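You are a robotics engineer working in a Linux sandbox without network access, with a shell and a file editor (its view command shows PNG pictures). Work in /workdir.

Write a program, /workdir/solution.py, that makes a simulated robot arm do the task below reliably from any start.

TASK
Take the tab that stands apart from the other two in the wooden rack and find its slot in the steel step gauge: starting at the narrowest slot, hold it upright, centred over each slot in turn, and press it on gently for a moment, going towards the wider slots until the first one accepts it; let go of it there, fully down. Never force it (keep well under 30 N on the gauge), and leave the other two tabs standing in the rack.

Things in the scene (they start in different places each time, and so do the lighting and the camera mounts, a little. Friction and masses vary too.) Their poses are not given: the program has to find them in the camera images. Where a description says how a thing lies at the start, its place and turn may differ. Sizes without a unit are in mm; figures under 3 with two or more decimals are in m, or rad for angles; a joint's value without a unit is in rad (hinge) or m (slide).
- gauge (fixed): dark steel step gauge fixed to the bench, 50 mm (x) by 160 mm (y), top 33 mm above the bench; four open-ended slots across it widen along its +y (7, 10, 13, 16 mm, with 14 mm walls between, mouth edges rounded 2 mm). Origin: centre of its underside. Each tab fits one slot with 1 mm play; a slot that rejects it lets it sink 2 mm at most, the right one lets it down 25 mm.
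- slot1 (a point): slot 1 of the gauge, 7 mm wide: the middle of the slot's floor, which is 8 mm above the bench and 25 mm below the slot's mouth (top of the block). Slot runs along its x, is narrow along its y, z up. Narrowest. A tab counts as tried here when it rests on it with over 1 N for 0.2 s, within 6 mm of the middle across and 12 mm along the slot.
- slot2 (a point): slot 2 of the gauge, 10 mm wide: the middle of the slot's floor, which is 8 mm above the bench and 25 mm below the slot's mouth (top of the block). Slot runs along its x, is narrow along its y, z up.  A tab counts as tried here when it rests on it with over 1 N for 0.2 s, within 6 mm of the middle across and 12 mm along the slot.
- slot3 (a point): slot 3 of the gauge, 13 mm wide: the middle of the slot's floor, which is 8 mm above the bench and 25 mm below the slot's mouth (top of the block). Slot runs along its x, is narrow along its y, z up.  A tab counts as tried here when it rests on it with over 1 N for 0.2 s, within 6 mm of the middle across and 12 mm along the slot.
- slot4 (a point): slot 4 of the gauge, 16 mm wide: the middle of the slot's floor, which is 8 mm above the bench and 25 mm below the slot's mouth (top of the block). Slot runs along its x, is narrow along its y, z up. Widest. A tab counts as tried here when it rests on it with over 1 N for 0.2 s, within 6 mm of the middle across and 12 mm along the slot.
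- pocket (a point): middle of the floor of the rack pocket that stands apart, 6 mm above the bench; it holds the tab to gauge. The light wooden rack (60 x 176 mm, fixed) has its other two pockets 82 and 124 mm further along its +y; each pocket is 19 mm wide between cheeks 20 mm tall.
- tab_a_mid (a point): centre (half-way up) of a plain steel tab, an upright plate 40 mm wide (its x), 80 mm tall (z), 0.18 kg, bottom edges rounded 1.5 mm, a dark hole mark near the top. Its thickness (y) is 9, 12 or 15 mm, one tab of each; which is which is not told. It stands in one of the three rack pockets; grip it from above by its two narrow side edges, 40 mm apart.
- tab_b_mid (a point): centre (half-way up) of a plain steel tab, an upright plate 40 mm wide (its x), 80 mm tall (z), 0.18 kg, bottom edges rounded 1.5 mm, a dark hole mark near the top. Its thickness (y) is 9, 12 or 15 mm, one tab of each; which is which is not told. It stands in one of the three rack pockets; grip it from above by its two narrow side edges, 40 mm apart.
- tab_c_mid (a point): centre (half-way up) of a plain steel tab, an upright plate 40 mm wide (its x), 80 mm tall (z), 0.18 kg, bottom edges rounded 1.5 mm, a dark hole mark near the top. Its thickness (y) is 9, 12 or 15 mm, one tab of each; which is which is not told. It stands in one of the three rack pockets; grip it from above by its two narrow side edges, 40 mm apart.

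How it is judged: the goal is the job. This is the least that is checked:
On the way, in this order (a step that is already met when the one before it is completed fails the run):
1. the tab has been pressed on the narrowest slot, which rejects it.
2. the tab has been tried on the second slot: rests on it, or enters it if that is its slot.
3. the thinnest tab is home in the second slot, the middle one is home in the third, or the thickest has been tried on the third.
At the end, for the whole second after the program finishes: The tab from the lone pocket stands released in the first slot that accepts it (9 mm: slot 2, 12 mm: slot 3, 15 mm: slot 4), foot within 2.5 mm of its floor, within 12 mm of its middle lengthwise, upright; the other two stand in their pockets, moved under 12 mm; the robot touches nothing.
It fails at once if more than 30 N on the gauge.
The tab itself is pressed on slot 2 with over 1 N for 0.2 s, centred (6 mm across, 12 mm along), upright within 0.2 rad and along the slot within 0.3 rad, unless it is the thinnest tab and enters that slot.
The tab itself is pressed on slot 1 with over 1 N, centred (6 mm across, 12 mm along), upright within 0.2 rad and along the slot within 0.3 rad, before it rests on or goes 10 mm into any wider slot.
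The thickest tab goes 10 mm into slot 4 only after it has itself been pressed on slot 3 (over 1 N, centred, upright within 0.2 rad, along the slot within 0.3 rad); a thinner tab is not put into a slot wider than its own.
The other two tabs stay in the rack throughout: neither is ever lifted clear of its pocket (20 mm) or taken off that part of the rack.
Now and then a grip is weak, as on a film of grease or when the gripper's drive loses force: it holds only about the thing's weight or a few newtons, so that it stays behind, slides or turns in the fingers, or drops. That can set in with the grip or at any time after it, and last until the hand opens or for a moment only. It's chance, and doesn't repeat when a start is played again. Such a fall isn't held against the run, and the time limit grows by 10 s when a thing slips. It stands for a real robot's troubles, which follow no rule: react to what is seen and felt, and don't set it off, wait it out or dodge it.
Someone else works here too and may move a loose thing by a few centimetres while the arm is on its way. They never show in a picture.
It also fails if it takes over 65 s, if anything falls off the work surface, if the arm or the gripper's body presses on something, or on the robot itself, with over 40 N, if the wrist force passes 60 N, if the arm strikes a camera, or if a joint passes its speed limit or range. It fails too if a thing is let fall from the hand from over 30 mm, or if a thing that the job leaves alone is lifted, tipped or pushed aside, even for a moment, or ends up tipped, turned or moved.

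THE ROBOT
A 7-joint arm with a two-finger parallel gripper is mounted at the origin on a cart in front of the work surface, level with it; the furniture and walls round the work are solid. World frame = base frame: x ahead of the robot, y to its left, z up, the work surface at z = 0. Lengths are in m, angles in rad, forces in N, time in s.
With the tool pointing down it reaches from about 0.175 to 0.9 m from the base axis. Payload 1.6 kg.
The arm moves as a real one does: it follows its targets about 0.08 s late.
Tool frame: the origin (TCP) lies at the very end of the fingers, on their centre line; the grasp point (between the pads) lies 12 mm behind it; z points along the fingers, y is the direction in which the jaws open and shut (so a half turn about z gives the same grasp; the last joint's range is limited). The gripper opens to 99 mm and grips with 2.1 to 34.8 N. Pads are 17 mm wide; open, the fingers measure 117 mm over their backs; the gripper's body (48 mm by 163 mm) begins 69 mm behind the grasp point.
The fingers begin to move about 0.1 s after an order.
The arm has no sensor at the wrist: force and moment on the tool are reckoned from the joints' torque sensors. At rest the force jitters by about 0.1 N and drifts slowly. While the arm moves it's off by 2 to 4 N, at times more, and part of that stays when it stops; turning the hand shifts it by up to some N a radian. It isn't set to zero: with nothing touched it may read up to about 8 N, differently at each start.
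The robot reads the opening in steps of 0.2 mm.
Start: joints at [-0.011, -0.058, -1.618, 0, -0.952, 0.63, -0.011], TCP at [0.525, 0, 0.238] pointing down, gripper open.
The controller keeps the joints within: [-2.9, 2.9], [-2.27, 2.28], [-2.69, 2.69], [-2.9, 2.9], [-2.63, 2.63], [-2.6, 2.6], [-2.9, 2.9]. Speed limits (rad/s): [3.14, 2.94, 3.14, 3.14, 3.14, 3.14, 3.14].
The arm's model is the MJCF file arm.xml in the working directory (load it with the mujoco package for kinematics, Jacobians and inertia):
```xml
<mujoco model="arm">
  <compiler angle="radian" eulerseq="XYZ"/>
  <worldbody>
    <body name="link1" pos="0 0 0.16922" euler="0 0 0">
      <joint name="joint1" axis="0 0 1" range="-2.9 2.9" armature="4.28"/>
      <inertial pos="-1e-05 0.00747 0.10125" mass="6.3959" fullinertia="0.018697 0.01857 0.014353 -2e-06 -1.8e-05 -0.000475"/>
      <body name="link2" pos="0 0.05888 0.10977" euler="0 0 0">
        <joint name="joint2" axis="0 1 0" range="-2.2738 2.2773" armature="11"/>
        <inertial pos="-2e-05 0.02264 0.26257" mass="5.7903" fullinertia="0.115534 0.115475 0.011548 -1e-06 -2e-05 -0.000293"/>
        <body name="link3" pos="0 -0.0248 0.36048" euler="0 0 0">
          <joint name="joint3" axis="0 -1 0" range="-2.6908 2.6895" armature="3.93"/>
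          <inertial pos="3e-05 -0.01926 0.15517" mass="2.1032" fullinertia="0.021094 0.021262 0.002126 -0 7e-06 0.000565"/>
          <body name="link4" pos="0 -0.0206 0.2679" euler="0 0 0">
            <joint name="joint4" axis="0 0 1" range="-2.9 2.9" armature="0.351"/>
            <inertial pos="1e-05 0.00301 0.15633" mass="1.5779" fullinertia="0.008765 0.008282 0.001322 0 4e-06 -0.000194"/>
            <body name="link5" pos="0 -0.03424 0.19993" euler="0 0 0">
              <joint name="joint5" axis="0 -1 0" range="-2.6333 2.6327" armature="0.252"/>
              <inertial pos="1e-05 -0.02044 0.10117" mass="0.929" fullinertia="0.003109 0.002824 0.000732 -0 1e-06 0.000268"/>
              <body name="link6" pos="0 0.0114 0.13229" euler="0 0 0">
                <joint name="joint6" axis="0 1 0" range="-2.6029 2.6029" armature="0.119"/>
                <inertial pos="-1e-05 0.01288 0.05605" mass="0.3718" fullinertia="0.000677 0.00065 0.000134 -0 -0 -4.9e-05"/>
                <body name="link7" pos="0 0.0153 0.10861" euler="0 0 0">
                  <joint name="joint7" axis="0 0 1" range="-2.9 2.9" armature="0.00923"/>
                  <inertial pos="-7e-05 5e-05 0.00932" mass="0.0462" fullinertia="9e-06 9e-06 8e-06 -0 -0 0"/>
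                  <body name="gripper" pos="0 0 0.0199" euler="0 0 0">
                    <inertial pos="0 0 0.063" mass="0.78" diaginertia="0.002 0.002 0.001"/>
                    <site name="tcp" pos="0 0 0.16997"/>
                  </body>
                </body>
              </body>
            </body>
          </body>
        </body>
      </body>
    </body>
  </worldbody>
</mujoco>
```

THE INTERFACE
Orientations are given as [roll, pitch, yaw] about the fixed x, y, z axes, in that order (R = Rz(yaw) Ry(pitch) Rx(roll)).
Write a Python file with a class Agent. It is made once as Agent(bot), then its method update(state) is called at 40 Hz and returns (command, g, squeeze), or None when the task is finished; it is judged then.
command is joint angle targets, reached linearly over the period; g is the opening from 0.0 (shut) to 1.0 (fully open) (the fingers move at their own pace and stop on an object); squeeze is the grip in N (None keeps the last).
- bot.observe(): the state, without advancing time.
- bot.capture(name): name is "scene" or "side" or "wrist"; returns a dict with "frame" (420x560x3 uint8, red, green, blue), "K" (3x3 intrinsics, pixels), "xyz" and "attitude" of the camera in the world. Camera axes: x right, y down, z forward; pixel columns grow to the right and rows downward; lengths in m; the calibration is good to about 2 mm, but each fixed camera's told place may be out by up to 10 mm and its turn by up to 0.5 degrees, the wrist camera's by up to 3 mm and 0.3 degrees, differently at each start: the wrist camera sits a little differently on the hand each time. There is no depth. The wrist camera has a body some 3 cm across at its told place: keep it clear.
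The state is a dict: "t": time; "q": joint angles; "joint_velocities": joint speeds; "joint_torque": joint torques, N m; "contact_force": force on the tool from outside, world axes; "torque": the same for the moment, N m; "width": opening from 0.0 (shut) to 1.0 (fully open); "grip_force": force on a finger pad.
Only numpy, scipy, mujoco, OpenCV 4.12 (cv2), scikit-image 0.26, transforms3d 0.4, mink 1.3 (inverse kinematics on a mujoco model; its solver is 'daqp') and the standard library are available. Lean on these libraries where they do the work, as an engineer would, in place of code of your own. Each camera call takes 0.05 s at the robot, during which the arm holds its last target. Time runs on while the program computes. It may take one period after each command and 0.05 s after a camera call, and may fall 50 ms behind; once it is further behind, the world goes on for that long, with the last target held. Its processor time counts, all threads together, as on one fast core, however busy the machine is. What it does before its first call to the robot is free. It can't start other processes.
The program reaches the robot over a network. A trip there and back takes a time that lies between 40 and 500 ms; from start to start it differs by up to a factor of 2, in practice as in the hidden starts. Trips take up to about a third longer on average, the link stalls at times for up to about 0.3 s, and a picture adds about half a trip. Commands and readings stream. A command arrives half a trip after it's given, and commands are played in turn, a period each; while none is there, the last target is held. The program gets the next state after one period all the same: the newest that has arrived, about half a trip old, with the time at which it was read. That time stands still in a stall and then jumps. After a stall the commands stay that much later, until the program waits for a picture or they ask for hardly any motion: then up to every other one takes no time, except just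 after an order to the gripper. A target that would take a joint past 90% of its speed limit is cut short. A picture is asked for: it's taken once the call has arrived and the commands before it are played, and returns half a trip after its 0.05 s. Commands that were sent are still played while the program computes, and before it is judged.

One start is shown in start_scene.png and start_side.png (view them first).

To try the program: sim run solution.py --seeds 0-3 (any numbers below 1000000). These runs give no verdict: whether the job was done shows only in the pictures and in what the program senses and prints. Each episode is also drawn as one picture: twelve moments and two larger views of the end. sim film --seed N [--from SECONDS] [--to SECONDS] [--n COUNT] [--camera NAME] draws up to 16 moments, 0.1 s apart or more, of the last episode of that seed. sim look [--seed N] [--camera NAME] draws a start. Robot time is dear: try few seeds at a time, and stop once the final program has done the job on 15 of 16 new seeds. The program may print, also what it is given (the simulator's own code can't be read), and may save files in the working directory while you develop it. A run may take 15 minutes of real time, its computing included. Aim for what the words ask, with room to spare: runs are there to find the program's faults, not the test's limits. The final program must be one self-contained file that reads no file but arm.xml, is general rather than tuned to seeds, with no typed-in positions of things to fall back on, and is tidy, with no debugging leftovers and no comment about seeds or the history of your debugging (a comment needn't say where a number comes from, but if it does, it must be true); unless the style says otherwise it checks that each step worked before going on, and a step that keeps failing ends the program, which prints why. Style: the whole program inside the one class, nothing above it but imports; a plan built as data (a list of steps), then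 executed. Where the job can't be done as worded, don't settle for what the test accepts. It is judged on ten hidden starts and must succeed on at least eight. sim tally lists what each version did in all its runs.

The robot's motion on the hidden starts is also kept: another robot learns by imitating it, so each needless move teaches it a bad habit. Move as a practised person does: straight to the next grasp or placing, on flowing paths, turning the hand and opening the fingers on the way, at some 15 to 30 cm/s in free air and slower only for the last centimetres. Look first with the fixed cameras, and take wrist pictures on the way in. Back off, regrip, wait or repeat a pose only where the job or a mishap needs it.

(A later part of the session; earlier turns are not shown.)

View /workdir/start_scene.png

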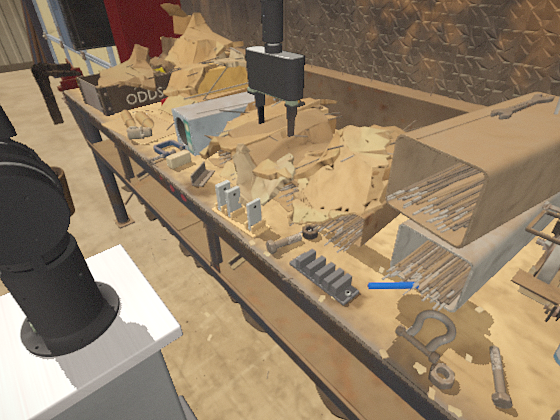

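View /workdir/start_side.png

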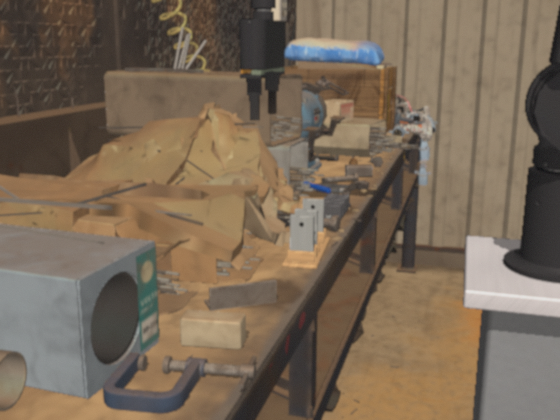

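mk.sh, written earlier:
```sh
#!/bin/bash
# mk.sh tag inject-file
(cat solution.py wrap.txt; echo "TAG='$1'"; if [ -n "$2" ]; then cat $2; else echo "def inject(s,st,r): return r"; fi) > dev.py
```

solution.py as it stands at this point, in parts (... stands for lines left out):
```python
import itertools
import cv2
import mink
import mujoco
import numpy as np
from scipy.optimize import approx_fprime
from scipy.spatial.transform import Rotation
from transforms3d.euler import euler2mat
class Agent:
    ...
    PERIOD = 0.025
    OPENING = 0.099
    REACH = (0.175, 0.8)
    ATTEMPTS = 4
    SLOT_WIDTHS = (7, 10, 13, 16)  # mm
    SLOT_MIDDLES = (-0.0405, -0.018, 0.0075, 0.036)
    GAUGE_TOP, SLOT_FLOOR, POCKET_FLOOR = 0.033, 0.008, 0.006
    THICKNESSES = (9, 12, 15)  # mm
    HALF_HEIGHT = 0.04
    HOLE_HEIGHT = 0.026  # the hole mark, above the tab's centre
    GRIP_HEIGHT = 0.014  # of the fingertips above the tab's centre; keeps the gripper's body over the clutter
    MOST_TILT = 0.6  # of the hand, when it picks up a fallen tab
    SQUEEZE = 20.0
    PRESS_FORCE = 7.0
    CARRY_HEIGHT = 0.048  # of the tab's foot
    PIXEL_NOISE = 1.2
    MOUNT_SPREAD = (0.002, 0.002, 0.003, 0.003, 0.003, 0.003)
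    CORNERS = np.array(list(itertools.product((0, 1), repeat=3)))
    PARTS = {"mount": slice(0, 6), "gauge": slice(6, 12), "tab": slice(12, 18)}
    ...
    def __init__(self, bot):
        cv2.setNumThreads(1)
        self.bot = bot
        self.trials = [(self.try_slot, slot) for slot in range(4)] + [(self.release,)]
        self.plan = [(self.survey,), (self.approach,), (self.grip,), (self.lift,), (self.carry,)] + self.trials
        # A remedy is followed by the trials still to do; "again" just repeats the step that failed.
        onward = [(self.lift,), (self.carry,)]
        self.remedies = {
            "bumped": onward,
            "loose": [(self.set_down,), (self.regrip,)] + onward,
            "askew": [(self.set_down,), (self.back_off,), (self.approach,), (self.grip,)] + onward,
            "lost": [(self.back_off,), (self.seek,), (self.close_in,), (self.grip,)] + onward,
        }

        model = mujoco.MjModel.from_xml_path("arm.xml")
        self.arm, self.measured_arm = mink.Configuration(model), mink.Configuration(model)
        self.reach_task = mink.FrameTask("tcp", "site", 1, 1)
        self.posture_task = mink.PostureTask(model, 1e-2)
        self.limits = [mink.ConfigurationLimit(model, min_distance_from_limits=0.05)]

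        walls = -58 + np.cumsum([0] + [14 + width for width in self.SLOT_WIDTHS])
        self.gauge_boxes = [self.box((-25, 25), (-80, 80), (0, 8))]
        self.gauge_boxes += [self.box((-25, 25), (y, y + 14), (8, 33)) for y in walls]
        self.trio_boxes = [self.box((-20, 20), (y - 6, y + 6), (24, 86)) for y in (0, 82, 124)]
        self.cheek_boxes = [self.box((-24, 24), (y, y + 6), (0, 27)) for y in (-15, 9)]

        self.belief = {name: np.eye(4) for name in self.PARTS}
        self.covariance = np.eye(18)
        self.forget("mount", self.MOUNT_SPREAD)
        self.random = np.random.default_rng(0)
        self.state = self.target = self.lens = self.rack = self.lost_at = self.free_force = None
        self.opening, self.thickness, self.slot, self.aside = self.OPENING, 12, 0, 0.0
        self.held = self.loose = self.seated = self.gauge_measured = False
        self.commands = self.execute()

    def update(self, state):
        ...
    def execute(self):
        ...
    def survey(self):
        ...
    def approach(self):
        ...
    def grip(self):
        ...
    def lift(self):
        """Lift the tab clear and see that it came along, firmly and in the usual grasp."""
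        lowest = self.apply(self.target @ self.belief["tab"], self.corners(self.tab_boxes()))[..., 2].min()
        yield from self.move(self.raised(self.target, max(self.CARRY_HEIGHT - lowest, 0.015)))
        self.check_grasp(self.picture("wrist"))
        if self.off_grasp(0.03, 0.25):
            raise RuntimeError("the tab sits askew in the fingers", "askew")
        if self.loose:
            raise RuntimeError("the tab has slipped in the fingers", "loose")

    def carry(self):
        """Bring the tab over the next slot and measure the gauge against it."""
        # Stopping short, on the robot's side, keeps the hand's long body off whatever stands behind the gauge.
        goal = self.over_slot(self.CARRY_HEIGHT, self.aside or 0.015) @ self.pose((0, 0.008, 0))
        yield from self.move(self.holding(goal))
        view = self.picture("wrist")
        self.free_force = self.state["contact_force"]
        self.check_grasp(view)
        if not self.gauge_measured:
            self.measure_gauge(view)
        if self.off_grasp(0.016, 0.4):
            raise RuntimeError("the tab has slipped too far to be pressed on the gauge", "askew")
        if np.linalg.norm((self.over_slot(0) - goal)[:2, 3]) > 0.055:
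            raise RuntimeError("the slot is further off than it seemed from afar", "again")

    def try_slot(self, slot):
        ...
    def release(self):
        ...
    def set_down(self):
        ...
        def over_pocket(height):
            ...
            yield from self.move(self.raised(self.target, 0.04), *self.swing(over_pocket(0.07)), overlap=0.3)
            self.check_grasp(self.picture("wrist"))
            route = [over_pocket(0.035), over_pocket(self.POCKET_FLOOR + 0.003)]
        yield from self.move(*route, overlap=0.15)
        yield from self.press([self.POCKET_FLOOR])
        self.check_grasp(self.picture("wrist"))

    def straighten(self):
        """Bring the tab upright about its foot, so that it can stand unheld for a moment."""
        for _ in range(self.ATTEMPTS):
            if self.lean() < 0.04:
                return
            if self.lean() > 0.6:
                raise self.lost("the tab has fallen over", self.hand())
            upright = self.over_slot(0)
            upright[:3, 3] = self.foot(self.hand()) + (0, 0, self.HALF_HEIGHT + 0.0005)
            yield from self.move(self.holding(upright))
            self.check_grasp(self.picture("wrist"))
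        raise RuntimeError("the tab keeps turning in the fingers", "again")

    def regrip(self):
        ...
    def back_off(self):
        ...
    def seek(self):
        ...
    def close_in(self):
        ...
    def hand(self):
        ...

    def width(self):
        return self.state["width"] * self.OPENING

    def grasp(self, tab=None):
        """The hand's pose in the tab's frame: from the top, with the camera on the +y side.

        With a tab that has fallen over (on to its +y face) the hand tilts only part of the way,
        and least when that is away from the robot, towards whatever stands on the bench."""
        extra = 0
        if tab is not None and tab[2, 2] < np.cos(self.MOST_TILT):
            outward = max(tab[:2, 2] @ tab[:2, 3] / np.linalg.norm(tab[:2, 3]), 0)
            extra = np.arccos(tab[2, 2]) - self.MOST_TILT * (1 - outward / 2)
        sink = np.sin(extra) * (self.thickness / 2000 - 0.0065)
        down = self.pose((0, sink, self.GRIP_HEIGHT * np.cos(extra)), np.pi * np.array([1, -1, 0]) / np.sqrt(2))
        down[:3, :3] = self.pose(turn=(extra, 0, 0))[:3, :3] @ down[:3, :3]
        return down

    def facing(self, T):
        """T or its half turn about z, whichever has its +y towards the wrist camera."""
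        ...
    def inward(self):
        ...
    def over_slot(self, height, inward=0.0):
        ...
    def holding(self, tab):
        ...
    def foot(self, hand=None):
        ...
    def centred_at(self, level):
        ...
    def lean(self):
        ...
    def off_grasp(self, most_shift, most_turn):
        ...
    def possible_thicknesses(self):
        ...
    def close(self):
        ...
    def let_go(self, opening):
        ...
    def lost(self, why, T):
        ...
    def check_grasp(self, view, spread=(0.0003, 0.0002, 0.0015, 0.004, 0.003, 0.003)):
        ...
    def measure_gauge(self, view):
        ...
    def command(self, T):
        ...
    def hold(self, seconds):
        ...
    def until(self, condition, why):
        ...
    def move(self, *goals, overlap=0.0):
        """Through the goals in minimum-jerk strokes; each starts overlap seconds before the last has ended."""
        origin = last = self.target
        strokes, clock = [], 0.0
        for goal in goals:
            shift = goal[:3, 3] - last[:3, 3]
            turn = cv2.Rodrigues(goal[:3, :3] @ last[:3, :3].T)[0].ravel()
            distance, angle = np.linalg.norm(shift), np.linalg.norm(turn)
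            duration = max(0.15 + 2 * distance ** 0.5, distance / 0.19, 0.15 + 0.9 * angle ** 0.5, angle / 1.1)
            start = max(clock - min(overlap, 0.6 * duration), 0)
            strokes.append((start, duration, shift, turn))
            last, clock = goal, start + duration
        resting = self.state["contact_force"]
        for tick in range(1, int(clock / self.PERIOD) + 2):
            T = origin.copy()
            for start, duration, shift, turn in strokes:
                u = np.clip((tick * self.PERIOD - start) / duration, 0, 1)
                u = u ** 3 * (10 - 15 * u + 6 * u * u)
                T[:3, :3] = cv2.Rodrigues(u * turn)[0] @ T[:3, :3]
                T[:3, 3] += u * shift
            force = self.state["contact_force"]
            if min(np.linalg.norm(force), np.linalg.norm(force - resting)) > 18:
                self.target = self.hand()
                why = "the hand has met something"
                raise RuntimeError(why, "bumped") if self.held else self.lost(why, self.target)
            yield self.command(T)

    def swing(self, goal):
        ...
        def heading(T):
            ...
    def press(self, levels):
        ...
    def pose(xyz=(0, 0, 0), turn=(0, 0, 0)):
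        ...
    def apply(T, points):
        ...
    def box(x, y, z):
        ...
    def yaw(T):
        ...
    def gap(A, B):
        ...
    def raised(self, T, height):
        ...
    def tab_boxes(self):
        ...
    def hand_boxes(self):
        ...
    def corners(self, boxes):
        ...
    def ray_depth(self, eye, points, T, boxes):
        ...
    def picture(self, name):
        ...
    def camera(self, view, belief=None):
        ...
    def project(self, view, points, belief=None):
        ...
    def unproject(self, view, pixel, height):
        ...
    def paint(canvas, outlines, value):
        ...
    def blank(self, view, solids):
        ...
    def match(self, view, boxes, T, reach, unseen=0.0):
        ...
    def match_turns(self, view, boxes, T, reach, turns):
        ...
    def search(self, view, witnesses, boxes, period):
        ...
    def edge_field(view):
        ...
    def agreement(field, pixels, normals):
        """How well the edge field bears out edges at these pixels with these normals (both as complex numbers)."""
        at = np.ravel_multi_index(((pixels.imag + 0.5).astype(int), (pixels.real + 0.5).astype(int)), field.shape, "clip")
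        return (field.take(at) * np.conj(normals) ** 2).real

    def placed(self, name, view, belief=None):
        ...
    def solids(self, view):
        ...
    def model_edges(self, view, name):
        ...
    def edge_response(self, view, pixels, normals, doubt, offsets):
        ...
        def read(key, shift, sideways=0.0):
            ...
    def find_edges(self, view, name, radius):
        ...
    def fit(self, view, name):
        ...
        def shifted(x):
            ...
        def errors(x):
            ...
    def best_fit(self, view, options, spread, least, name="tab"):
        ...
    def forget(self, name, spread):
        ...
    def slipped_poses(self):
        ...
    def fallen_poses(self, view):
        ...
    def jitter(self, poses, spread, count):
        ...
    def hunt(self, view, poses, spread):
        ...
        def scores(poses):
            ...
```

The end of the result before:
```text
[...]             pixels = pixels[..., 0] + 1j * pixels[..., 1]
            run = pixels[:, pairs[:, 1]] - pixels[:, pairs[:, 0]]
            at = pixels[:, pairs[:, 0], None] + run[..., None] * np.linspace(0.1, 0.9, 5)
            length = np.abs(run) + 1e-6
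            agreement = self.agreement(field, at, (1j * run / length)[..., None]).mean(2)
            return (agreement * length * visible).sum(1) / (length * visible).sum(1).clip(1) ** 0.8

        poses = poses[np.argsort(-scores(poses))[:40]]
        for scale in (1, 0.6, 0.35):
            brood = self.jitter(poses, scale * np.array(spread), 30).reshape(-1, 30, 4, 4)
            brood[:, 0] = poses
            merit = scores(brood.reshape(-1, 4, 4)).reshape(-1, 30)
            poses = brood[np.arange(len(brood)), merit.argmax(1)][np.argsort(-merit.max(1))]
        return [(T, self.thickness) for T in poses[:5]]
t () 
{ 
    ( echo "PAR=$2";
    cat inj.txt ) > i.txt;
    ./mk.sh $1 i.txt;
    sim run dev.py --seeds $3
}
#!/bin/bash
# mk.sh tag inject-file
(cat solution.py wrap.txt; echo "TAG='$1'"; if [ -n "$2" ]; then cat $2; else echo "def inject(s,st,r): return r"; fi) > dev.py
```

```bash
cd /workdir && cp solution.py sol_v2.txt && python - <<'E'
s=open('solution.py').read()
s=s.replace('''            force = self.state["contact_force"]
            if min(np.linalg.norm(force), np.linalg.norm(force - resting)) > 18:
                self.target = self.hand()
                why = "the hand has met something"
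                raise RuntimeError(why, "bumped") if self.held else self.lost(why, self.target)
            yield self.command(T)
''','''            order, force = self.command(T), self.state["contact_force"]
            if min(np.linalg.norm(force), np.linalg.norm(force - resting)) > 18:
                self.target = self.hand()
                why = "the hand has met something"
                raise RuntimeError(why, "bumped") if self.held else self.lost(why, self.target)
            yield order
''')
s=s.replace('''        at = np.ravel_multi_index(((pixels.imag + 0.5).astype(int), (pixels.real + 0.5).astype(int)), field.shape, "clip")
''','''        rows, columns = (pixels.imag + 0.5).astype(int), (pixels.real + 0.5).astype(int)
        at = np.ravel_multi_index((rows, columns), field.shape, "clip")
''')
open('solution.py','w').write(s)
E
awk 'length>120' solution.py; cat wrap.txt; ./mk.sh n; sim run dev.py --seeds 302; sim run dev.py --seeds 311
```

```text

import pickle,time
np.set_printoptions(precision=2,suppress=True,linewidth=170)
def pv(T): return np.r_[1e3*T[:3,3],np.degrees(cv2.Rodrigues(T[:3,:3])[0].ravel())]
Base=Agent
class Agent(Base):
    def __init__(s,bot):
        s.rec=[];s.log=[];s.step=None;s.t0=0;s.fired=None;super().__init__(bot)
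    def fit(s,v,n):
        q=super().fit(v,n);s.qs.append(round(float(q),2));return q
    def best_fit(s,view,options,spread,least,name='tab'):
        s.qs=[]
        pre=(dict(s.belief),s.covariance,s.thickness)
        q=super().best_fit(view,options,spread,least,name)
        T=s.belief[name]
        if name=='tab' and s.held: T=s.grasp()@T
        print(f"   {s.state['t']:.1f} fit {name} {s.qs} {'' if q>=least else 'NO'} th={s.thickness}",pv(T),pv(s.belief['mount'])[:3])
        s.rec.append(dict(view={**view,'image':view['image'].astype(np.float16),'steel':view['steel'].astype(np.float16)} if len(s.rec)<14 else None,name=name,pre=pre,belief=dict(s.belief),held=s.held,th=s.thickness,rack=s.rack,q=q,t=s.state['t'],options=options,spread=spread))
        return q
    def press(s,l):
        f0=s.state['contact_force'][2];t=s.state['t'];r=yield from super().press(l)
        print(f"   {s.state['t']:.1f} press {r} {s.state['t']-t:.1f}s df={s.state['contact_force'][2]-f0:.1f}",1e3*np.array(s.apply(np.linalg.inv(s.belief['gauge']),s.foot(s.hand()))-[0,s.SLOT_MIDDLES[s.slot],0]));return r
    def update(s,st):
        r=super().update(st)
        if r is None:
            pickle.dump((s.rec,s.log),open(f'data/r{time.time():.3f}_{TAG}.pkl','wb'));return None
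        s.log.append((st,s.target,s.hand()))
        return inject(s,st,r)
seed 302: ran (16.4 s, 1.02 s of it while the program computed)
  peaks (forces smoothed over 0.04 s; joint_speed as a share of its limit): {'wrist_N': 26.09, 'joint_speed': 0.61}
  printed:
       3.0 fit tab [0.56, 0.63, 0.29]  th=12 [468.16  52.18  46.     0.     0.    10.35] [ 0.2   0.5  -3.29]
       4.2 fit tab [0.68, 0.69, 0.68]  th=12 [ 0.   -0.17 -0.38  0.    0.06  0.05] [ 0.03  0.1  -3.38]
       4.2 fit tab [0.56, 0.7, 0.57]  th=12 [-0.01 -0.18 -0.38  0.    0.1   0.1 ] [-0.    0.08 -3.4 ]
       4.2 fit tab [0.62, 0.63, 0.52, 0.51, 0.75] NO th=12 [-0.01 -0.18 -0.38  0.    0.1   0.1 ] [-0.    0.08 -3.4 ]
       5.1 fit tab [0.77, 0.93, 0.73]  th=12 [-0.05 -0.17 -0.34  0.08  0.16  0.16] [-0.03  0.04 -3.3 ]
       7.0 fit tab [0.7, 0.85, 0.66]  th=12 [-0.07 -0.16 -0.24  0.11  0.2   0.21] [-0.04  0.   -3.26]
       7.0 fit gauge [0.58, 0.61]  th=12 [ 517.2  -234.29    0.01    0.      0.      0.36] [-0.01 -0.07 -3.12]
       7.0 fit gauge [0.4, 0.48] NO th=12 [ 517.2  -234.29    0.01    0.      0.      0.36] [-0.01 -0.07 -3.12]
    7.6 s, try_slot: the hand brushes something behind the gauge: giving way along the slot
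       8.8 press True 0.8s df=7.7 [-8.38 -0.45 32.77]
       8.9 fit tab [0.87]  th=12 [-0.08 -0.16 -0.31  0.12  0.24  0.26] [-0.01 -0.1  -3.12]
    Slot 1 rejects the tab.
       10.5 press True 0.8s df=8.9 [-8.31 -0.58 31.71]
       10.6 fit tab [0.86]  th=12 [-0.09 -0.15 -0.33  0.11  0.26  0.29] [-0.01 -0.1  -3.11]
    Slot 2 rejects the tab.
       13.9 press True 2.5s df=11.9 [-8.91 -0.22  7.87]
       14.0 fit tab [0.91]  th=12 [-0.12 -0.16 -0.41  0.11  0.29  0.33] [-0.01 -0.13 -3.13]
    Slot 3 accepts the tab.
       15.1 fit tab [0.94]  th=12 [ 508.49 -226.96   47.59    0.16    0.02    0.71] [-0.01 -0.14 -3.19]
    Done: the 12 mm tab stands in slot 3.
seed 302 drawn, picture: /workdir/pics/film_102_302.png
1 run
seed 311: ran (15.5 s, 0.76 s of it while the program computed)
  peaks (forces smoothed over 0.04 s; joint_speed as a share of its limit): {'wrist_N': 8.81, 'joint_speed': 0.57}
  printed:
       2.5 fit tab [0.68, 0.45, 0.41]  th=9 [422.74  66.67  46.     0.02   0.03  -9.94] [-0.18  0.23 -3.19]
       3.9 fit tab [0.63, 0.65, 0.43]  th=9 [-0.01 -0.15 -0.36  0.01  0.09 -0.  ] [ 0.06 -0.11 -5.73]
       3.9 fit tab [0.66, 0.61, 0.59]  th=9 [-0.01 -0.17 -0.37  0.05  0.16  0.  ] [-0.09 -0.19 -5.86]
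       3.9 fit tab [0.91, 0.82, 0.88, 0.91, 0.89]  th=9 [-0.05  0.12 -0.2   0.64  0.2  -0.22] [-0.18 -0.2  -5.94]
       4.9 fit tab [0.97, 0.76, 0.75]  th=9 [-0.03  0.1  -0.32  0.65  0.24 -0.2 ] [-0.24 -0.35 -6.05]
       7.1 fit tab [0.95, 0.74, 0.73]  th=9 [ 0.02  0.1  -0.25  0.7   0.27 -0.18] [-0.27 -0.44 -6.07]
       7.1 fit gauge [0.77, 0.75]  th=9 [ 469.01 -271.71    0.04    0.      0.      5.35] [-0.16 -0.77 -5.23]
       7.1 fit gauge [0.61, 0.6] NO th=9 [ 469.01 -271.71    0.04    0.      0.      5.35] [-0.16 -0.77 -5.23]
       8.9 press True 1.1s df=9.1 [ 0.92 -0.69 30.84]
       9.1 fit tab [0.97]  th=9 [ 0.06  0.07 -1.15  0.68  0.31 -0.17] [-0.2  -0.86 -5.27]
    Slot 1 rejects the tab.
       12.8 press True 2.9s df=11.6 [ 0.2  -0.5   6.82]
       13.0 fit tab [0.98]  th=9 [ 0.05  0.04 -1.41  0.74  0.33 -0.15] [-0.22 -0.96 -5.31]
    Slot 2 accepts the tab.
       14.1 fit tab [0.97]  th=9 [ 470.89 -290.68   48.03    1.21    0.11    5.23] [-0.24 -0.99 -5.34]
    Done: the 9 mm tab stands in slot 2.
seed 311 drawn, picture: /workdir/pics/film_103_311.png
1 run
```

```bash
cd /workdir && . t.sh; (t few 0 200; t stay 0 204; t drop 0.02 205) | grep -v ' fit '
```

```text
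seed 200: ran (16.01 s, 0.72 s of it while the program computed)
  peaks (forces smoothed over 0.04 s; joint_speed as a share of its limit): {'wrist_N': 7.14, 'joint_speed': 0.59}
  printed:
       INJECT few at 7.24
       8.9 press True 0.8s df=4.6 [ 0.49 -0.34 31.07]
    The grip is weak: taking the tab afresh.
    Slot 1 rejects the tab.
       13.5 press True 2.7s df=9.9 [ 0.1  -0.15  6.83]
    Slot 2 accepts the tab.
    Done: the 9 mm tab stands in slot 2.
seed 200 drawn, picture: /workdir/pics/film_104_200.png
1 run
seed 204: ran (20.35 s, 0.79 s of it while the program computed)
  peaks (forces smoothed over 0.04 s; joint_speed as a share of its limit): {'wrist_N': 6.32, 'joint_speed': 0.66}
  printed:
       INJECT stay at 3.38
    4.2 s, lift: the tab has left the fingers
       12.1 press True 1.0s df=7.8 [ 0.64 -0.35 31.39]
    Slot 1 rejects the tab.
       14.0 press True 1.0s df=7.5 [ 0.45 -0.3  30.53]
    Slot 2 rejects the tab.
       17.7 press True 2.7s df=8.5 [ 0.23 -0.18  6.57]
    Slot 3 accepts the tab.
    Done: the 12 mm tab stands in slot 3.
seed 204 drawn, picture: /workdir/pics/film_105_204.png
1 run
seed 205: ran (33.42 s, 1.53 s of it while the program computed)
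  peaks (forces smoothed over 0.04 s; joint_speed as a share of its limit): {'wrist_N': 19.24, 'joint_speed': 0.9}
  printed:
       INJECT drop at 5.21
    5.8 s, carry: the tab has left the fingers
    12.7 s, lift: the tab sits askew in the fingers
       18.3 press True 1.2s df=6.8 [-78.7  330.83   5.57]
       26.8 press True 1.1s df=10.2 [ 0.93 -0.8  30.84]
    Slot 1 rejects the tab.
       30.6 press True 2.8s df=10.9 [ 0.16 -0.48  7.26]
    Slot 2 accepts the tab.
    Done: the 9 mm tab stands in slot 2.
seed 205 drawn, picture: /workdir/pics/film_106_205.png
1 run
```

```bash
cd /workdir && . t.sh; cat inj.txt; (t drop 0.06 20) | grep -v ' fit '
```

```text
def inject(s,st,r):
    q,g,f=r; t=st['t']; z=s.target[2,3]
    if s.fired is None:
        go={'stay':s.held,
            'drop':s.held and len(s.rec)>2 and s.target[1,3]<s.rack[1,3]-PAR,
            'blip':s.held and len(s.rec)>2 and s.target[1,3]<s.rack[1,3]-PAR,
            'slack':s.gauge_measured and s.held and s.slot==PAR and s.foot()[2]<.0335,
            'hop':s.gauge_measured and s.held and s.slot==PAR,
            'few':s.held and s.gauge_measured}[TAG]
        if go: s.fired=t; s.done=False; s.n=0; s.z0=z; print(f'   INJECT {TAG} at {t:.2f}')
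    if s.fired is not None and not s.done:
        s.n+=1
        if g>0: s.done=True
        elif TAG=='stay':
            if z>s.z0+.027: s.done=True
            else: g=.0412/.099
        elif TAG=='drop':
            g=.043/.099; s.done=s.n>10
        elif TAG=='blip':
            g=.0408/.099; s.done=s.n>=2
        elif TAG in('slack','hop'): g=.0404/.099
        elif TAG=='few': f=2.1
    return q,g,f
seed 20: stopped at 9.83 s: the arm or the gripper's body pressed on something with over 40 N (arm wrist2 on duct_top_c1) (9.83 s, 0.78 s of it while the program computed)
  peaks (forces smoothed over 0.04 s; joint_speed as a share of its limit): {'wrist_N': 2.34, 'joint_speed': 0.67}
  printed:
       INJECT drop at 5.49
    6.0 s, carry: the tab has left the fingers
seed 20 drawn, picture: /workdir/pics/film_107_20.png
1 run
```

```bash
cd /workdir && sim film --seed 20 --from 5.3 --to 9.8 --n 12 --camera side; python - <<'E'
E
ls -t pics | head -3
```

View /workdir/pics/film_107_20.png

```text
picture: /workdir/pics/part_7_20.png
part_7_20.png
film_107_20.png
film_106_205.png
```

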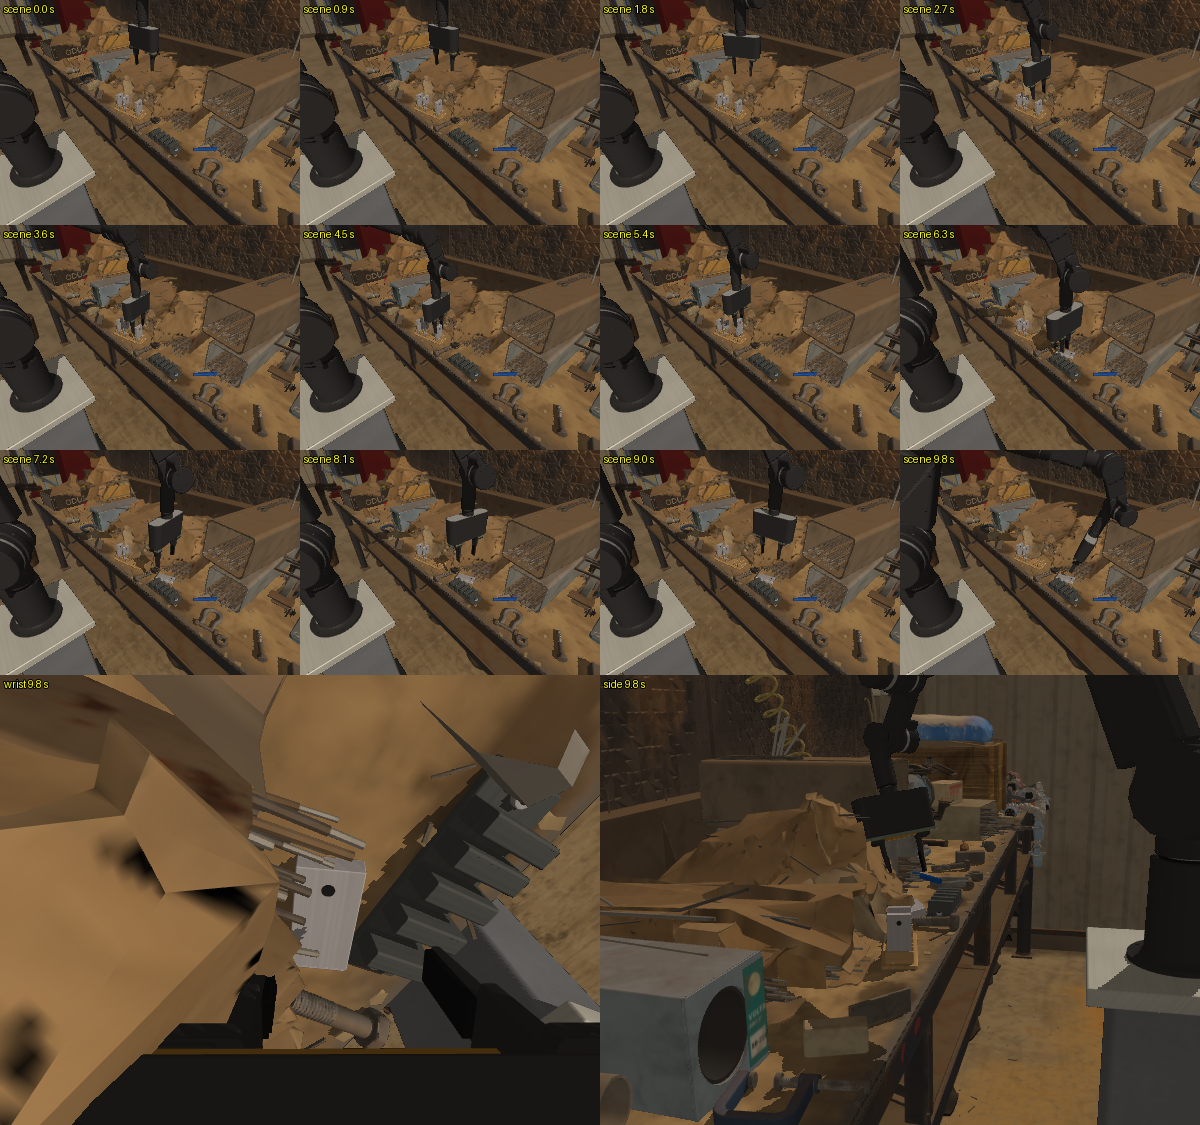

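```bash
cd /workdir && python - <<'E'
s=open('solution.py').read()
old=s[s.index('        With a tab that has fallen over (on to its +y face)'):s.index('        down = self.pose((0, sink')]
new='''        With a tab that has fallen over (on to its +y face) the hand tilts only part of the way,
        and not at all if that is away from the robot, towards whatever stands on the bench."""
        extra = tilt = 0
        if tab is not None and tab[2, 2] < np.cos(self.MOST_TILT):
            tilt = self.MOST_TILT if tab[0, 2] < 0.25 else 0
            extra = np.arccos(tab[2, 2]) - tilt
        sink = np.sin(extra) * (self.thickness / 2000 - 0.002 - 0.008 * np.sin(tilt))
'''
s=s.replace(old,new)
s=s.replace('''            "lost": [(self.back_off,)''','''            "crosswise": [(self.lay_down,), (self.back_off,), (self.close_in,), (self.grip,)] + onward,
            "lost": [(self.back_off,)''')
s=s.replace('''        if self.off_grasp(0.03, 0.25):
            raise RuntimeError("the tab sits askew''','''        if self.off_grasp(np.inf, 1.3):
            raise RuntimeError("the tab lies crosswise in the fingers", "crosswise")
        if self.off_grasp(0.03, 0.25):
            raise RuntimeError("the tab sits askew''')
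s=s.replace('''    def straighten(self):''','''    def lay_down(self):
        """Lay the tab off the rack's end, turned so that the hand has room to tilt when it takes it again."""
        place = self.apply(self.rack, np.array([0, -0.09, self.thickness / 2000 + 0.002]))
        goal = self.holding(self.pose(place, (0, 0, np.pi / 6)) @ self.pose(turn=(-np.pi / 2, 0, 0)))
        yield from self.move(*self.swing(self.raised(goal, 0.06)), goal, overlap=0.2)

    def straighten(self):''')
open('solution.py','w').write(s)
E
. t.sh; (t drop 0.06 20)
```

```text
seed 20: stopped at 10.97 s: the arm or the gripper's body pressed on something with over 40 N (gripper body/arm wrist3 on stub_box_c1) (10.97 s, 0.98 s of it while the program computed)
  peaks (forces smoothed over 0.04 s; joint_speed as a share of its limit): {'wrist_N': 42.49, 'joint_speed': 0.72}
  printed:
       2.9 fit tab [0.62, 0.64, 0.93]  th=15 [474.78  -6.11  46.     0.02   0.03  13.56] [-0.17 -0.06 -2.88]
       4.2 fit tab [0.9, 0.82, 0.72]  th=15 [-2.45  0.23 -0.38  0.11  0.03 -0.02] [-2.39 -0.36 -2.08]
       4.2 fit tab [0.56, 0.59, 0.89]  th=15 [-2.45  0.23 -0.39  0.19  0.06 -0.04] [-2.52 -0.45 -2.23]
       5.0 fit tab [0.74, 0.7, 0.93]  th=15 [-2.49  0.24 -0.35  0.33  0.09 -0.06] [-2.54 -0.49 -2.03]
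       INJECT drop at 5.56
    6.1 s, carry: the tab has left the fingers
       7.5 fit tab [0.78, 0.97, 0.72, 0.76, 0.97]  th=15 [ 490.76 -175.55    8.78   84.97   25.33   14.55] [-2.54 -0.46 -2.02]
       10.1 fit tab [0.75, 0.74, 0.75, 0.72, 0.7]  th=15 [ 494.94 -174.57   10.36  -36.52  117.39 -115.91] [-2.47 -0.44 -1.84]
seed 20 drawn, picture: /workdir/pics/film_108_20.png
1 run
```

View /workdir/pics/film_108_20.png

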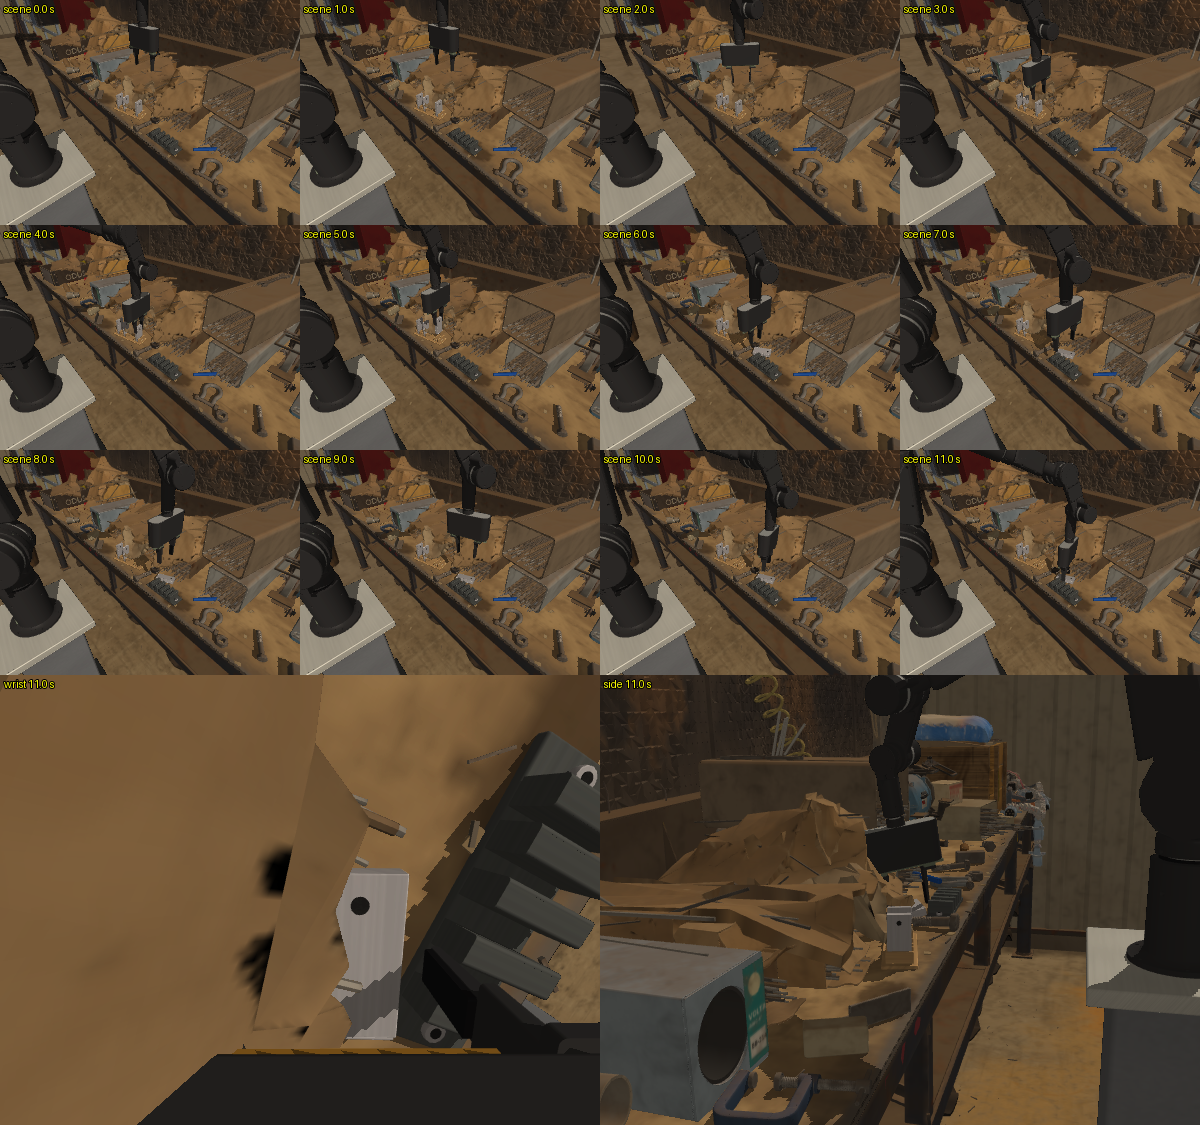

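```bash
cd /workdir && (echo "PAR=0.02"; cat inj.txt) > i.txt; ./mk.sh drop i.txt; sed -i 's/if tab\[0, 2\] < 0.25 else 0/if tab[0, 2] < -0.3 else 0/' dev.py; sim run dev.py --seeds 205
```

```text
seed 205: ran (38.24 s, 1.06 s of it while the program computed)
  peaks (forces smoothed over 0.04 s; joint_speed as a share of its limit): {'wrist_N': 9.45, 'joint_speed': 0.9}
  printed:
       2.4 fit tab [0.97, 0.6, 0.68]  th=9 [420.53 -55.7   46.     0.05   0.01  -6.91] [-0.13 -0.15 -1.26]
       3.8 fit tab [0.97, 0.96, 0.63]  th=9 [-2.5   0.12 -0.41  0.01  0.03 -0.02] [-0.33 -0.32 -1.27]
       3.8 fit tab [0.97, 0.67, 0.64]  th=9 [-2.49  0.12 -0.41  0.01  0.06 -0.04] [-0.43 -0.33 -1.31]
       4.7 fit tab [0.95, 0.71, 0.72]  th=9 [-2.48  0.12 -0.5   0.12  0.07 -0.08] [-0.52 -0.4  -1.29]
       INJECT drop at 5.03
    5.6 s, carry: the tab has left the fingers
       7.1 fit tab [0.92, 0.93, 0.79, 0.81, 0.94]  th=9 [ 437.07 -121.57   20.33   70.02   -4.21   -6.81] [-0.56 -0.4  -1.44]
       10.0 fit tab [0.9, 0.96, 0.99, 0.83, 0.98]  th=9 [ 440.45 -127.98   17.78   -3.4  -101.46  137.82] [-0.52 -0.39 -1.39]
       11.6 fit tab [0.86, 0.82, 0.54]  th=9 [ -2.35  -4.06  15.47 -72.68  -0.11   0.02] [-0.27 -0.18 -1.13]
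       11.6 fit tab [0.9, 0.72, 0.45]  th=9 [ -2.3   -3.99  15.61 -72.64  -0.22   0.05] [-0.11 -0.17 -1.09]
       12.4 fit tab [0.83, 0.54, 0.38]  th=9 [ -2.19  -4.09  15.53 -72.62  -0.3    0.06] [-0.07 -0.17 -1.31]
       12.4 fit tab [0.72, 0.71, 0.72, 0.73, 0.79] NO th=9 [ -2.19  -4.09  15.53 -72.62  -0.3    0.06] [-0.07 -0.17 -1.31]
    12.4 s, lift: the tab sits askew in the fingers
       16.0 fit tab [0.82, 0.56, 0.39]  th=9 [ -2.27  -4.09  15.55 -72.68  -0.43   0.08] [ 0.12 -0.12 -1.27]
       16.0 fit tab [0.73, 0.82, 0.77, 0.83, 0.72] NO th=9 [ -2.27  -4.09  15.55 -72.68  -0.43   0.08] [ 0.12 -0.12 -1.27]
       23.0 press False 6.0s df=6.2 [-78.78 331.18   9.73]
       23.3 fit tab [0.87, 0.72, 0.49]  th=9 [ -2.27  -3.96  15.64 -72.74  -0.5    0.09] [ 0.22 -0.11 -1.19]
       25.6 fit tab [0.96, 0.5, 0.37]  th=9 [420.21 -51.12  46.    -0.01   0.02  -8.44] [ 0.19 -0.1  -1.23]
       26.9 fit tab [0.95, 0.94, 0.58]  th=9 [-2.48 -0.14 -0.4  -0.03 -0.03 -0.05] [-0.59 -0.57 -3.4 ]
       26.9 fit tab [0.95, 0.64, 0.63]  th=9 [-2.48 -0.15 -0.4  -0.07 -0.05 -0.1 ] [-0.64 -0.56 -3.49]
       27.8 fit tab [0.97, 0.74, 0.73]  th=9 [-2.51 -0.14 -0.26  0.07 -0.06 -0.15] [-0.62 -0.54 -3.3 ]
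       29.8 fit tab [0.97, 0.77, 0.75]  th=9 [-2.43 -0.12 -0.45  0.21 -0.09 -0.17] [-0.65 -0.67 -3.34]
       29.8 fit gauge [0.77, 0.77]  th=9 [ 461.88 -347.14    0.03    0.     -0.     -9.28] [-0.38 -0.76 -2.57]
       29.8 fit gauge [0.68, 0.68] NO th=9 [ 461.88 -347.14    0.03    0.     -0.     -9.28] [-0.38 -0.76 -2.57]
       31.6 press True 1.1s df=9.1 [ 0.61 -0.81 30.83]
       31.8 fit tab [0.92]  th=9 [-2.67 -0.11 -0.83  0.1   0.03 -0.17] [-0.41 -0.65 -2.47]
    Slot 1 rejects the tab.
       35.5 press True 2.9s df=13.3 [ 0.12 -0.41  7.18]
       35.7 fit tab [0.98]  th=9 [-2.67 -0.09 -0.85  0.07  0.06 -0.19] [-0.46 -0.61 -2.45]
    Slot 2 accepts the tab.
       36.9 fit tab [0.99]  th=9 [ 458.74 -365.15   48.12    0.44    0.08   -9.18] [-0.52 -0.64 -2.46]
    Done: the 9 mm tab stands in slot 2.
seed 205 drawn, picture: /workdir/pics/film_109_205.png
1 run
```

```bash
cd /workdir && python - <<'E'
s=open('solution.py').read()
s=s.replace('''        """Lay the tab off the rack's end, turned so that the hand has room to tilt when it takes it again."""
        place = self.apply(self.rack, np.array([0, -0.09, self.thickness / 2000 + 0.002]))
        goal = self.holding(self.pose(place, (0, 0, np.pi / 6)) @ self.pose(turn=(-np.pi / 2, 0, 0)))
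        yield from self.move(*self.swing(self.raised(goal, 0.06)), goal, overlap=0.2)
''','''        """Lay the tab across its pocket's cheeks, top to the side, where the hand has room to tilt."""
        place = self.rack[:3, 3] + (0, 0, self.POCKET_FLOOR + 0.022 + self.thickness / 2000)
        flat = self.pose(place, (0, 0, np.pi * (self.rack[1, 1] > 0))) @ self.pose(turn=(-np.pi / 2, 0, 0))
        goal = self.holding(flat)
        yield from self.move(self.raised(self.target, 0.03), *self.swing(self.raised(goal, 0.06)), goal, overlap=0.2)
''').replace("np.inf, 1.3)","np.inf, 1.15)")
open('solution.py','w').write(s)
E
./mk.sh drop i.txt; sed -i 's/if tab\[0, 2\] < 0.25 else 0/if tab[0, 2] < 0.25 and self.state["t"] > 13 else 0/' dev.py; sim run dev.py --seeds 205
```

```text
seed 205: ran (44.05 s, 1.9 s of it while the program computed)
  peaks (forces smoothed over 0.04 s; joint_speed as a share of its limit): {'wrist_N': 25.09, 'joint_speed': 0.9}
  printed:
       2.6 fit tab [0.97, 0.58, 0.68]  th=9 [420.53 -55.7   46.     0.05   0.01  -6.92] [-0.13 -0.15 -1.26]
       4.1 fit tab [1.0, 0.95, 0.6]  th=9 [-2.48 -0.07 -0.43  0.01 -0.05 -0.05] [-1.17 -0.86 -3.74]
       4.1 fit tab [1.0, 0.69, 0.69]  th=9 [-2.47 -0.09 -0.43  0.01 -0.07 -0.09] [-1.19 -0.87 -3.85]
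       4.9 fit tab [0.94, 0.71, 0.74]  th=9 [-2.56 -0.06 -0.25  0.25 -0.06 -0.12] [-1.16 -0.86 -3.55]
       INJECT drop at 5.27
    5.8 s, carry: the tab has left the fingers
       7.4 fit tab [0.91, 0.87, 0.85, 0.9, 0.68]  th=9 [ 441.31 -121.82   15.41   76.96    3.76    6.11] [-1.15 -0.87 -3.52]
       10.0 fit tab [0.72, 0.75, 0.73, 0.73, 0.72]  th=9 [ 447.47 -130.18   19.25   -6.01  105.09 -139.49] [-1.08 -0.85 -3.42]
       11.6 fit tab [0.44, 0.36, 0.44] NO th=9 [  0.    -4.7   15.2  -74.04  -0.    -0.  ] [-1.08 -0.85 -3.42]
       11.6 fit tab [0.36, 0.31, 0.2] NO th=9 [  0.    -4.7   15.2  -74.04  -0.    -0.  ] [-1.08 -0.85 -3.42]
       11.6 fit tab [0.6, 0.61, 0.51, 0.6, 0.61]  th=9 [ -0.43  -7.79   7.51 -80.56   0.09   0.24] [-1.06 -0.87 -3.61]
       12.6 fit tab [0.54, 0.53, 0.4] NO th=9 [ -0.43  -7.79   7.51 -80.56   0.09   0.24] [-1.06 -0.87 -3.61]
       12.6 fit tab [0.54, 0.51, 0.51, 0.61, 0.54]  th=9 [ -0.97  -7.55   9.03 -79.32  -0.31   0.39] [-1.1  -0.83 -3.69]
    12.6 s, lift: the tab lies crosswise in the fingers
       16.2 fit tab [0.98, 0.89, 0.98, 0.76, 0.82]  th=9 [ 421.97  -58.14   29.01   -2.17  128.21 -124.61] [-1.1  -0.83 -3.62]
       17.7 fit tab [0.64, 0.56, 0.42]  th=9 [ -2.59  -6.21   8.29 -57.09  -0.07   0.08] [-0.98 -0.95 -3.62]
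       17.7 fit tab [0.66, 0.38, 0.37]  th=9 [ -2.66  -6.15   8.55 -56.9   -0.13   0.16] [-0.85 -0.98 -3.55]
       17.7 fit tab [0.79, 0.78, 0.71, 0.75, 0.75]  th=9 [ -3.3   -4.95  11.01 -56.26  -0.21   0.44] [-0.68 -1.01 -3.5 ]
       18.6 fit tab [0.73, 0.43, 0.34]  th=9 [ -3.29  -5.04  10.95 -56.18  -0.28   0.54] [-0.61 -1.11 -3.5 ]
       18.6 fit tab [0.55, 0.72, 0.72, 0.65, 0.48] NO th=9 [ -3.29  -5.04  10.95 -56.18  -0.28   0.54] [-0.61 -1.11 -3.5 ]
    18.6 s, lift: the tab sits askew in the fingers
       22.0 fit tab [0.77, 0.31, 0.32]  th=9 [ -3.33  -4.92  11.07 -56.19  -0.37   0.63] [-0.48 -1.11 -3.44]
       22.0 fit tab [0.72, 0.66, 0.66, 0.69, 0.67] NO th=9 [ -3.33  -4.92  11.07 -56.19  -0.37   0.63] [-0.48 -1.11 -3.44]
       29.0 press False 6.0s df=7.5 [-79.04 332.12  11.06]
       29.3 fit tab [0.86, 0.6, 0.49]  th=9 [ -3.4   -4.3   11.48 -56.28  -0.45   0.66] [-0.37 -1.02 -3.41]
       31.4 fit tab [0.96, 0.5, 0.38]  th=9 [420.8  -51.41  46.    -0.     0.02  -7.97] [-0.39 -1.02 -3.42]
       32.8 fit tab [0.96, 0.95, 0.6]  th=9 [-2.5  -0.05 -0.41 -0.04 -0.   -0.06] [-0.35 -1.35 -3.76]
       32.8 fit tab [0.96, 0.65, 0.65]  th=9 [-2.5  -0.06 -0.41 -0.08 -0.   -0.11] [-0.42 -1.31 -3.75]
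       33.7 fit tab [0.99, 0.75, 0.74]  th=9 [-2.5  -0.05 -0.27  0.01 -0.02 -0.18] [-0.43 -1.27 -3.61]
       35.7 fit tab [0.97, 0.78, 0.73]  th=9 [-2.42 -0.06 -0.44  0.06 -0.04 -0.21] [-0.5  -1.35 -3.68]
       35.7 fit gauge [0.77, 0.77]  th=9 [ 461.9  -346.88    0.03    0.      0.     -9.42] [-0.21 -1.46 -2.92]
       35.7 fit gauge [0.67, 0.67] NO th=9 [ 461.9  -346.88    0.03    0.      0.     -9.42] [-0.21 -1.46 -2.92]
       37.4 press True 1.0s df=8.2 [ 0.75 -0.83 30.87]
       37.6 fit tab [0.9]  th=9 [-2.63 -0.04 -0.8  -0.06  0.06 -0.24] [-0.26 -1.33 -2.82]
    Slot 1 rejects the tab.
       41.2 press True 2.9s df=10.7 [ 0.09 -0.43  7.22]
       41.5 fit tab [0.93]  th=9 [-2.62 -0.02 -0.84 -0.09  0.09 -0.27] [-0.31 -1.29 -2.8 ]
    Slot 2 accepts the tab.
       42.6 fit tab [0.96]  th=9 [ 458.67 -364.6    48.03    0.18    0.11   -9.19] [-0.38 -1.32 -2.81]
    Done: the 9 mm tab stands in slot 2.
seed 205 drawn, picture: /workdir/pics/film_110_205.png
1 run
```

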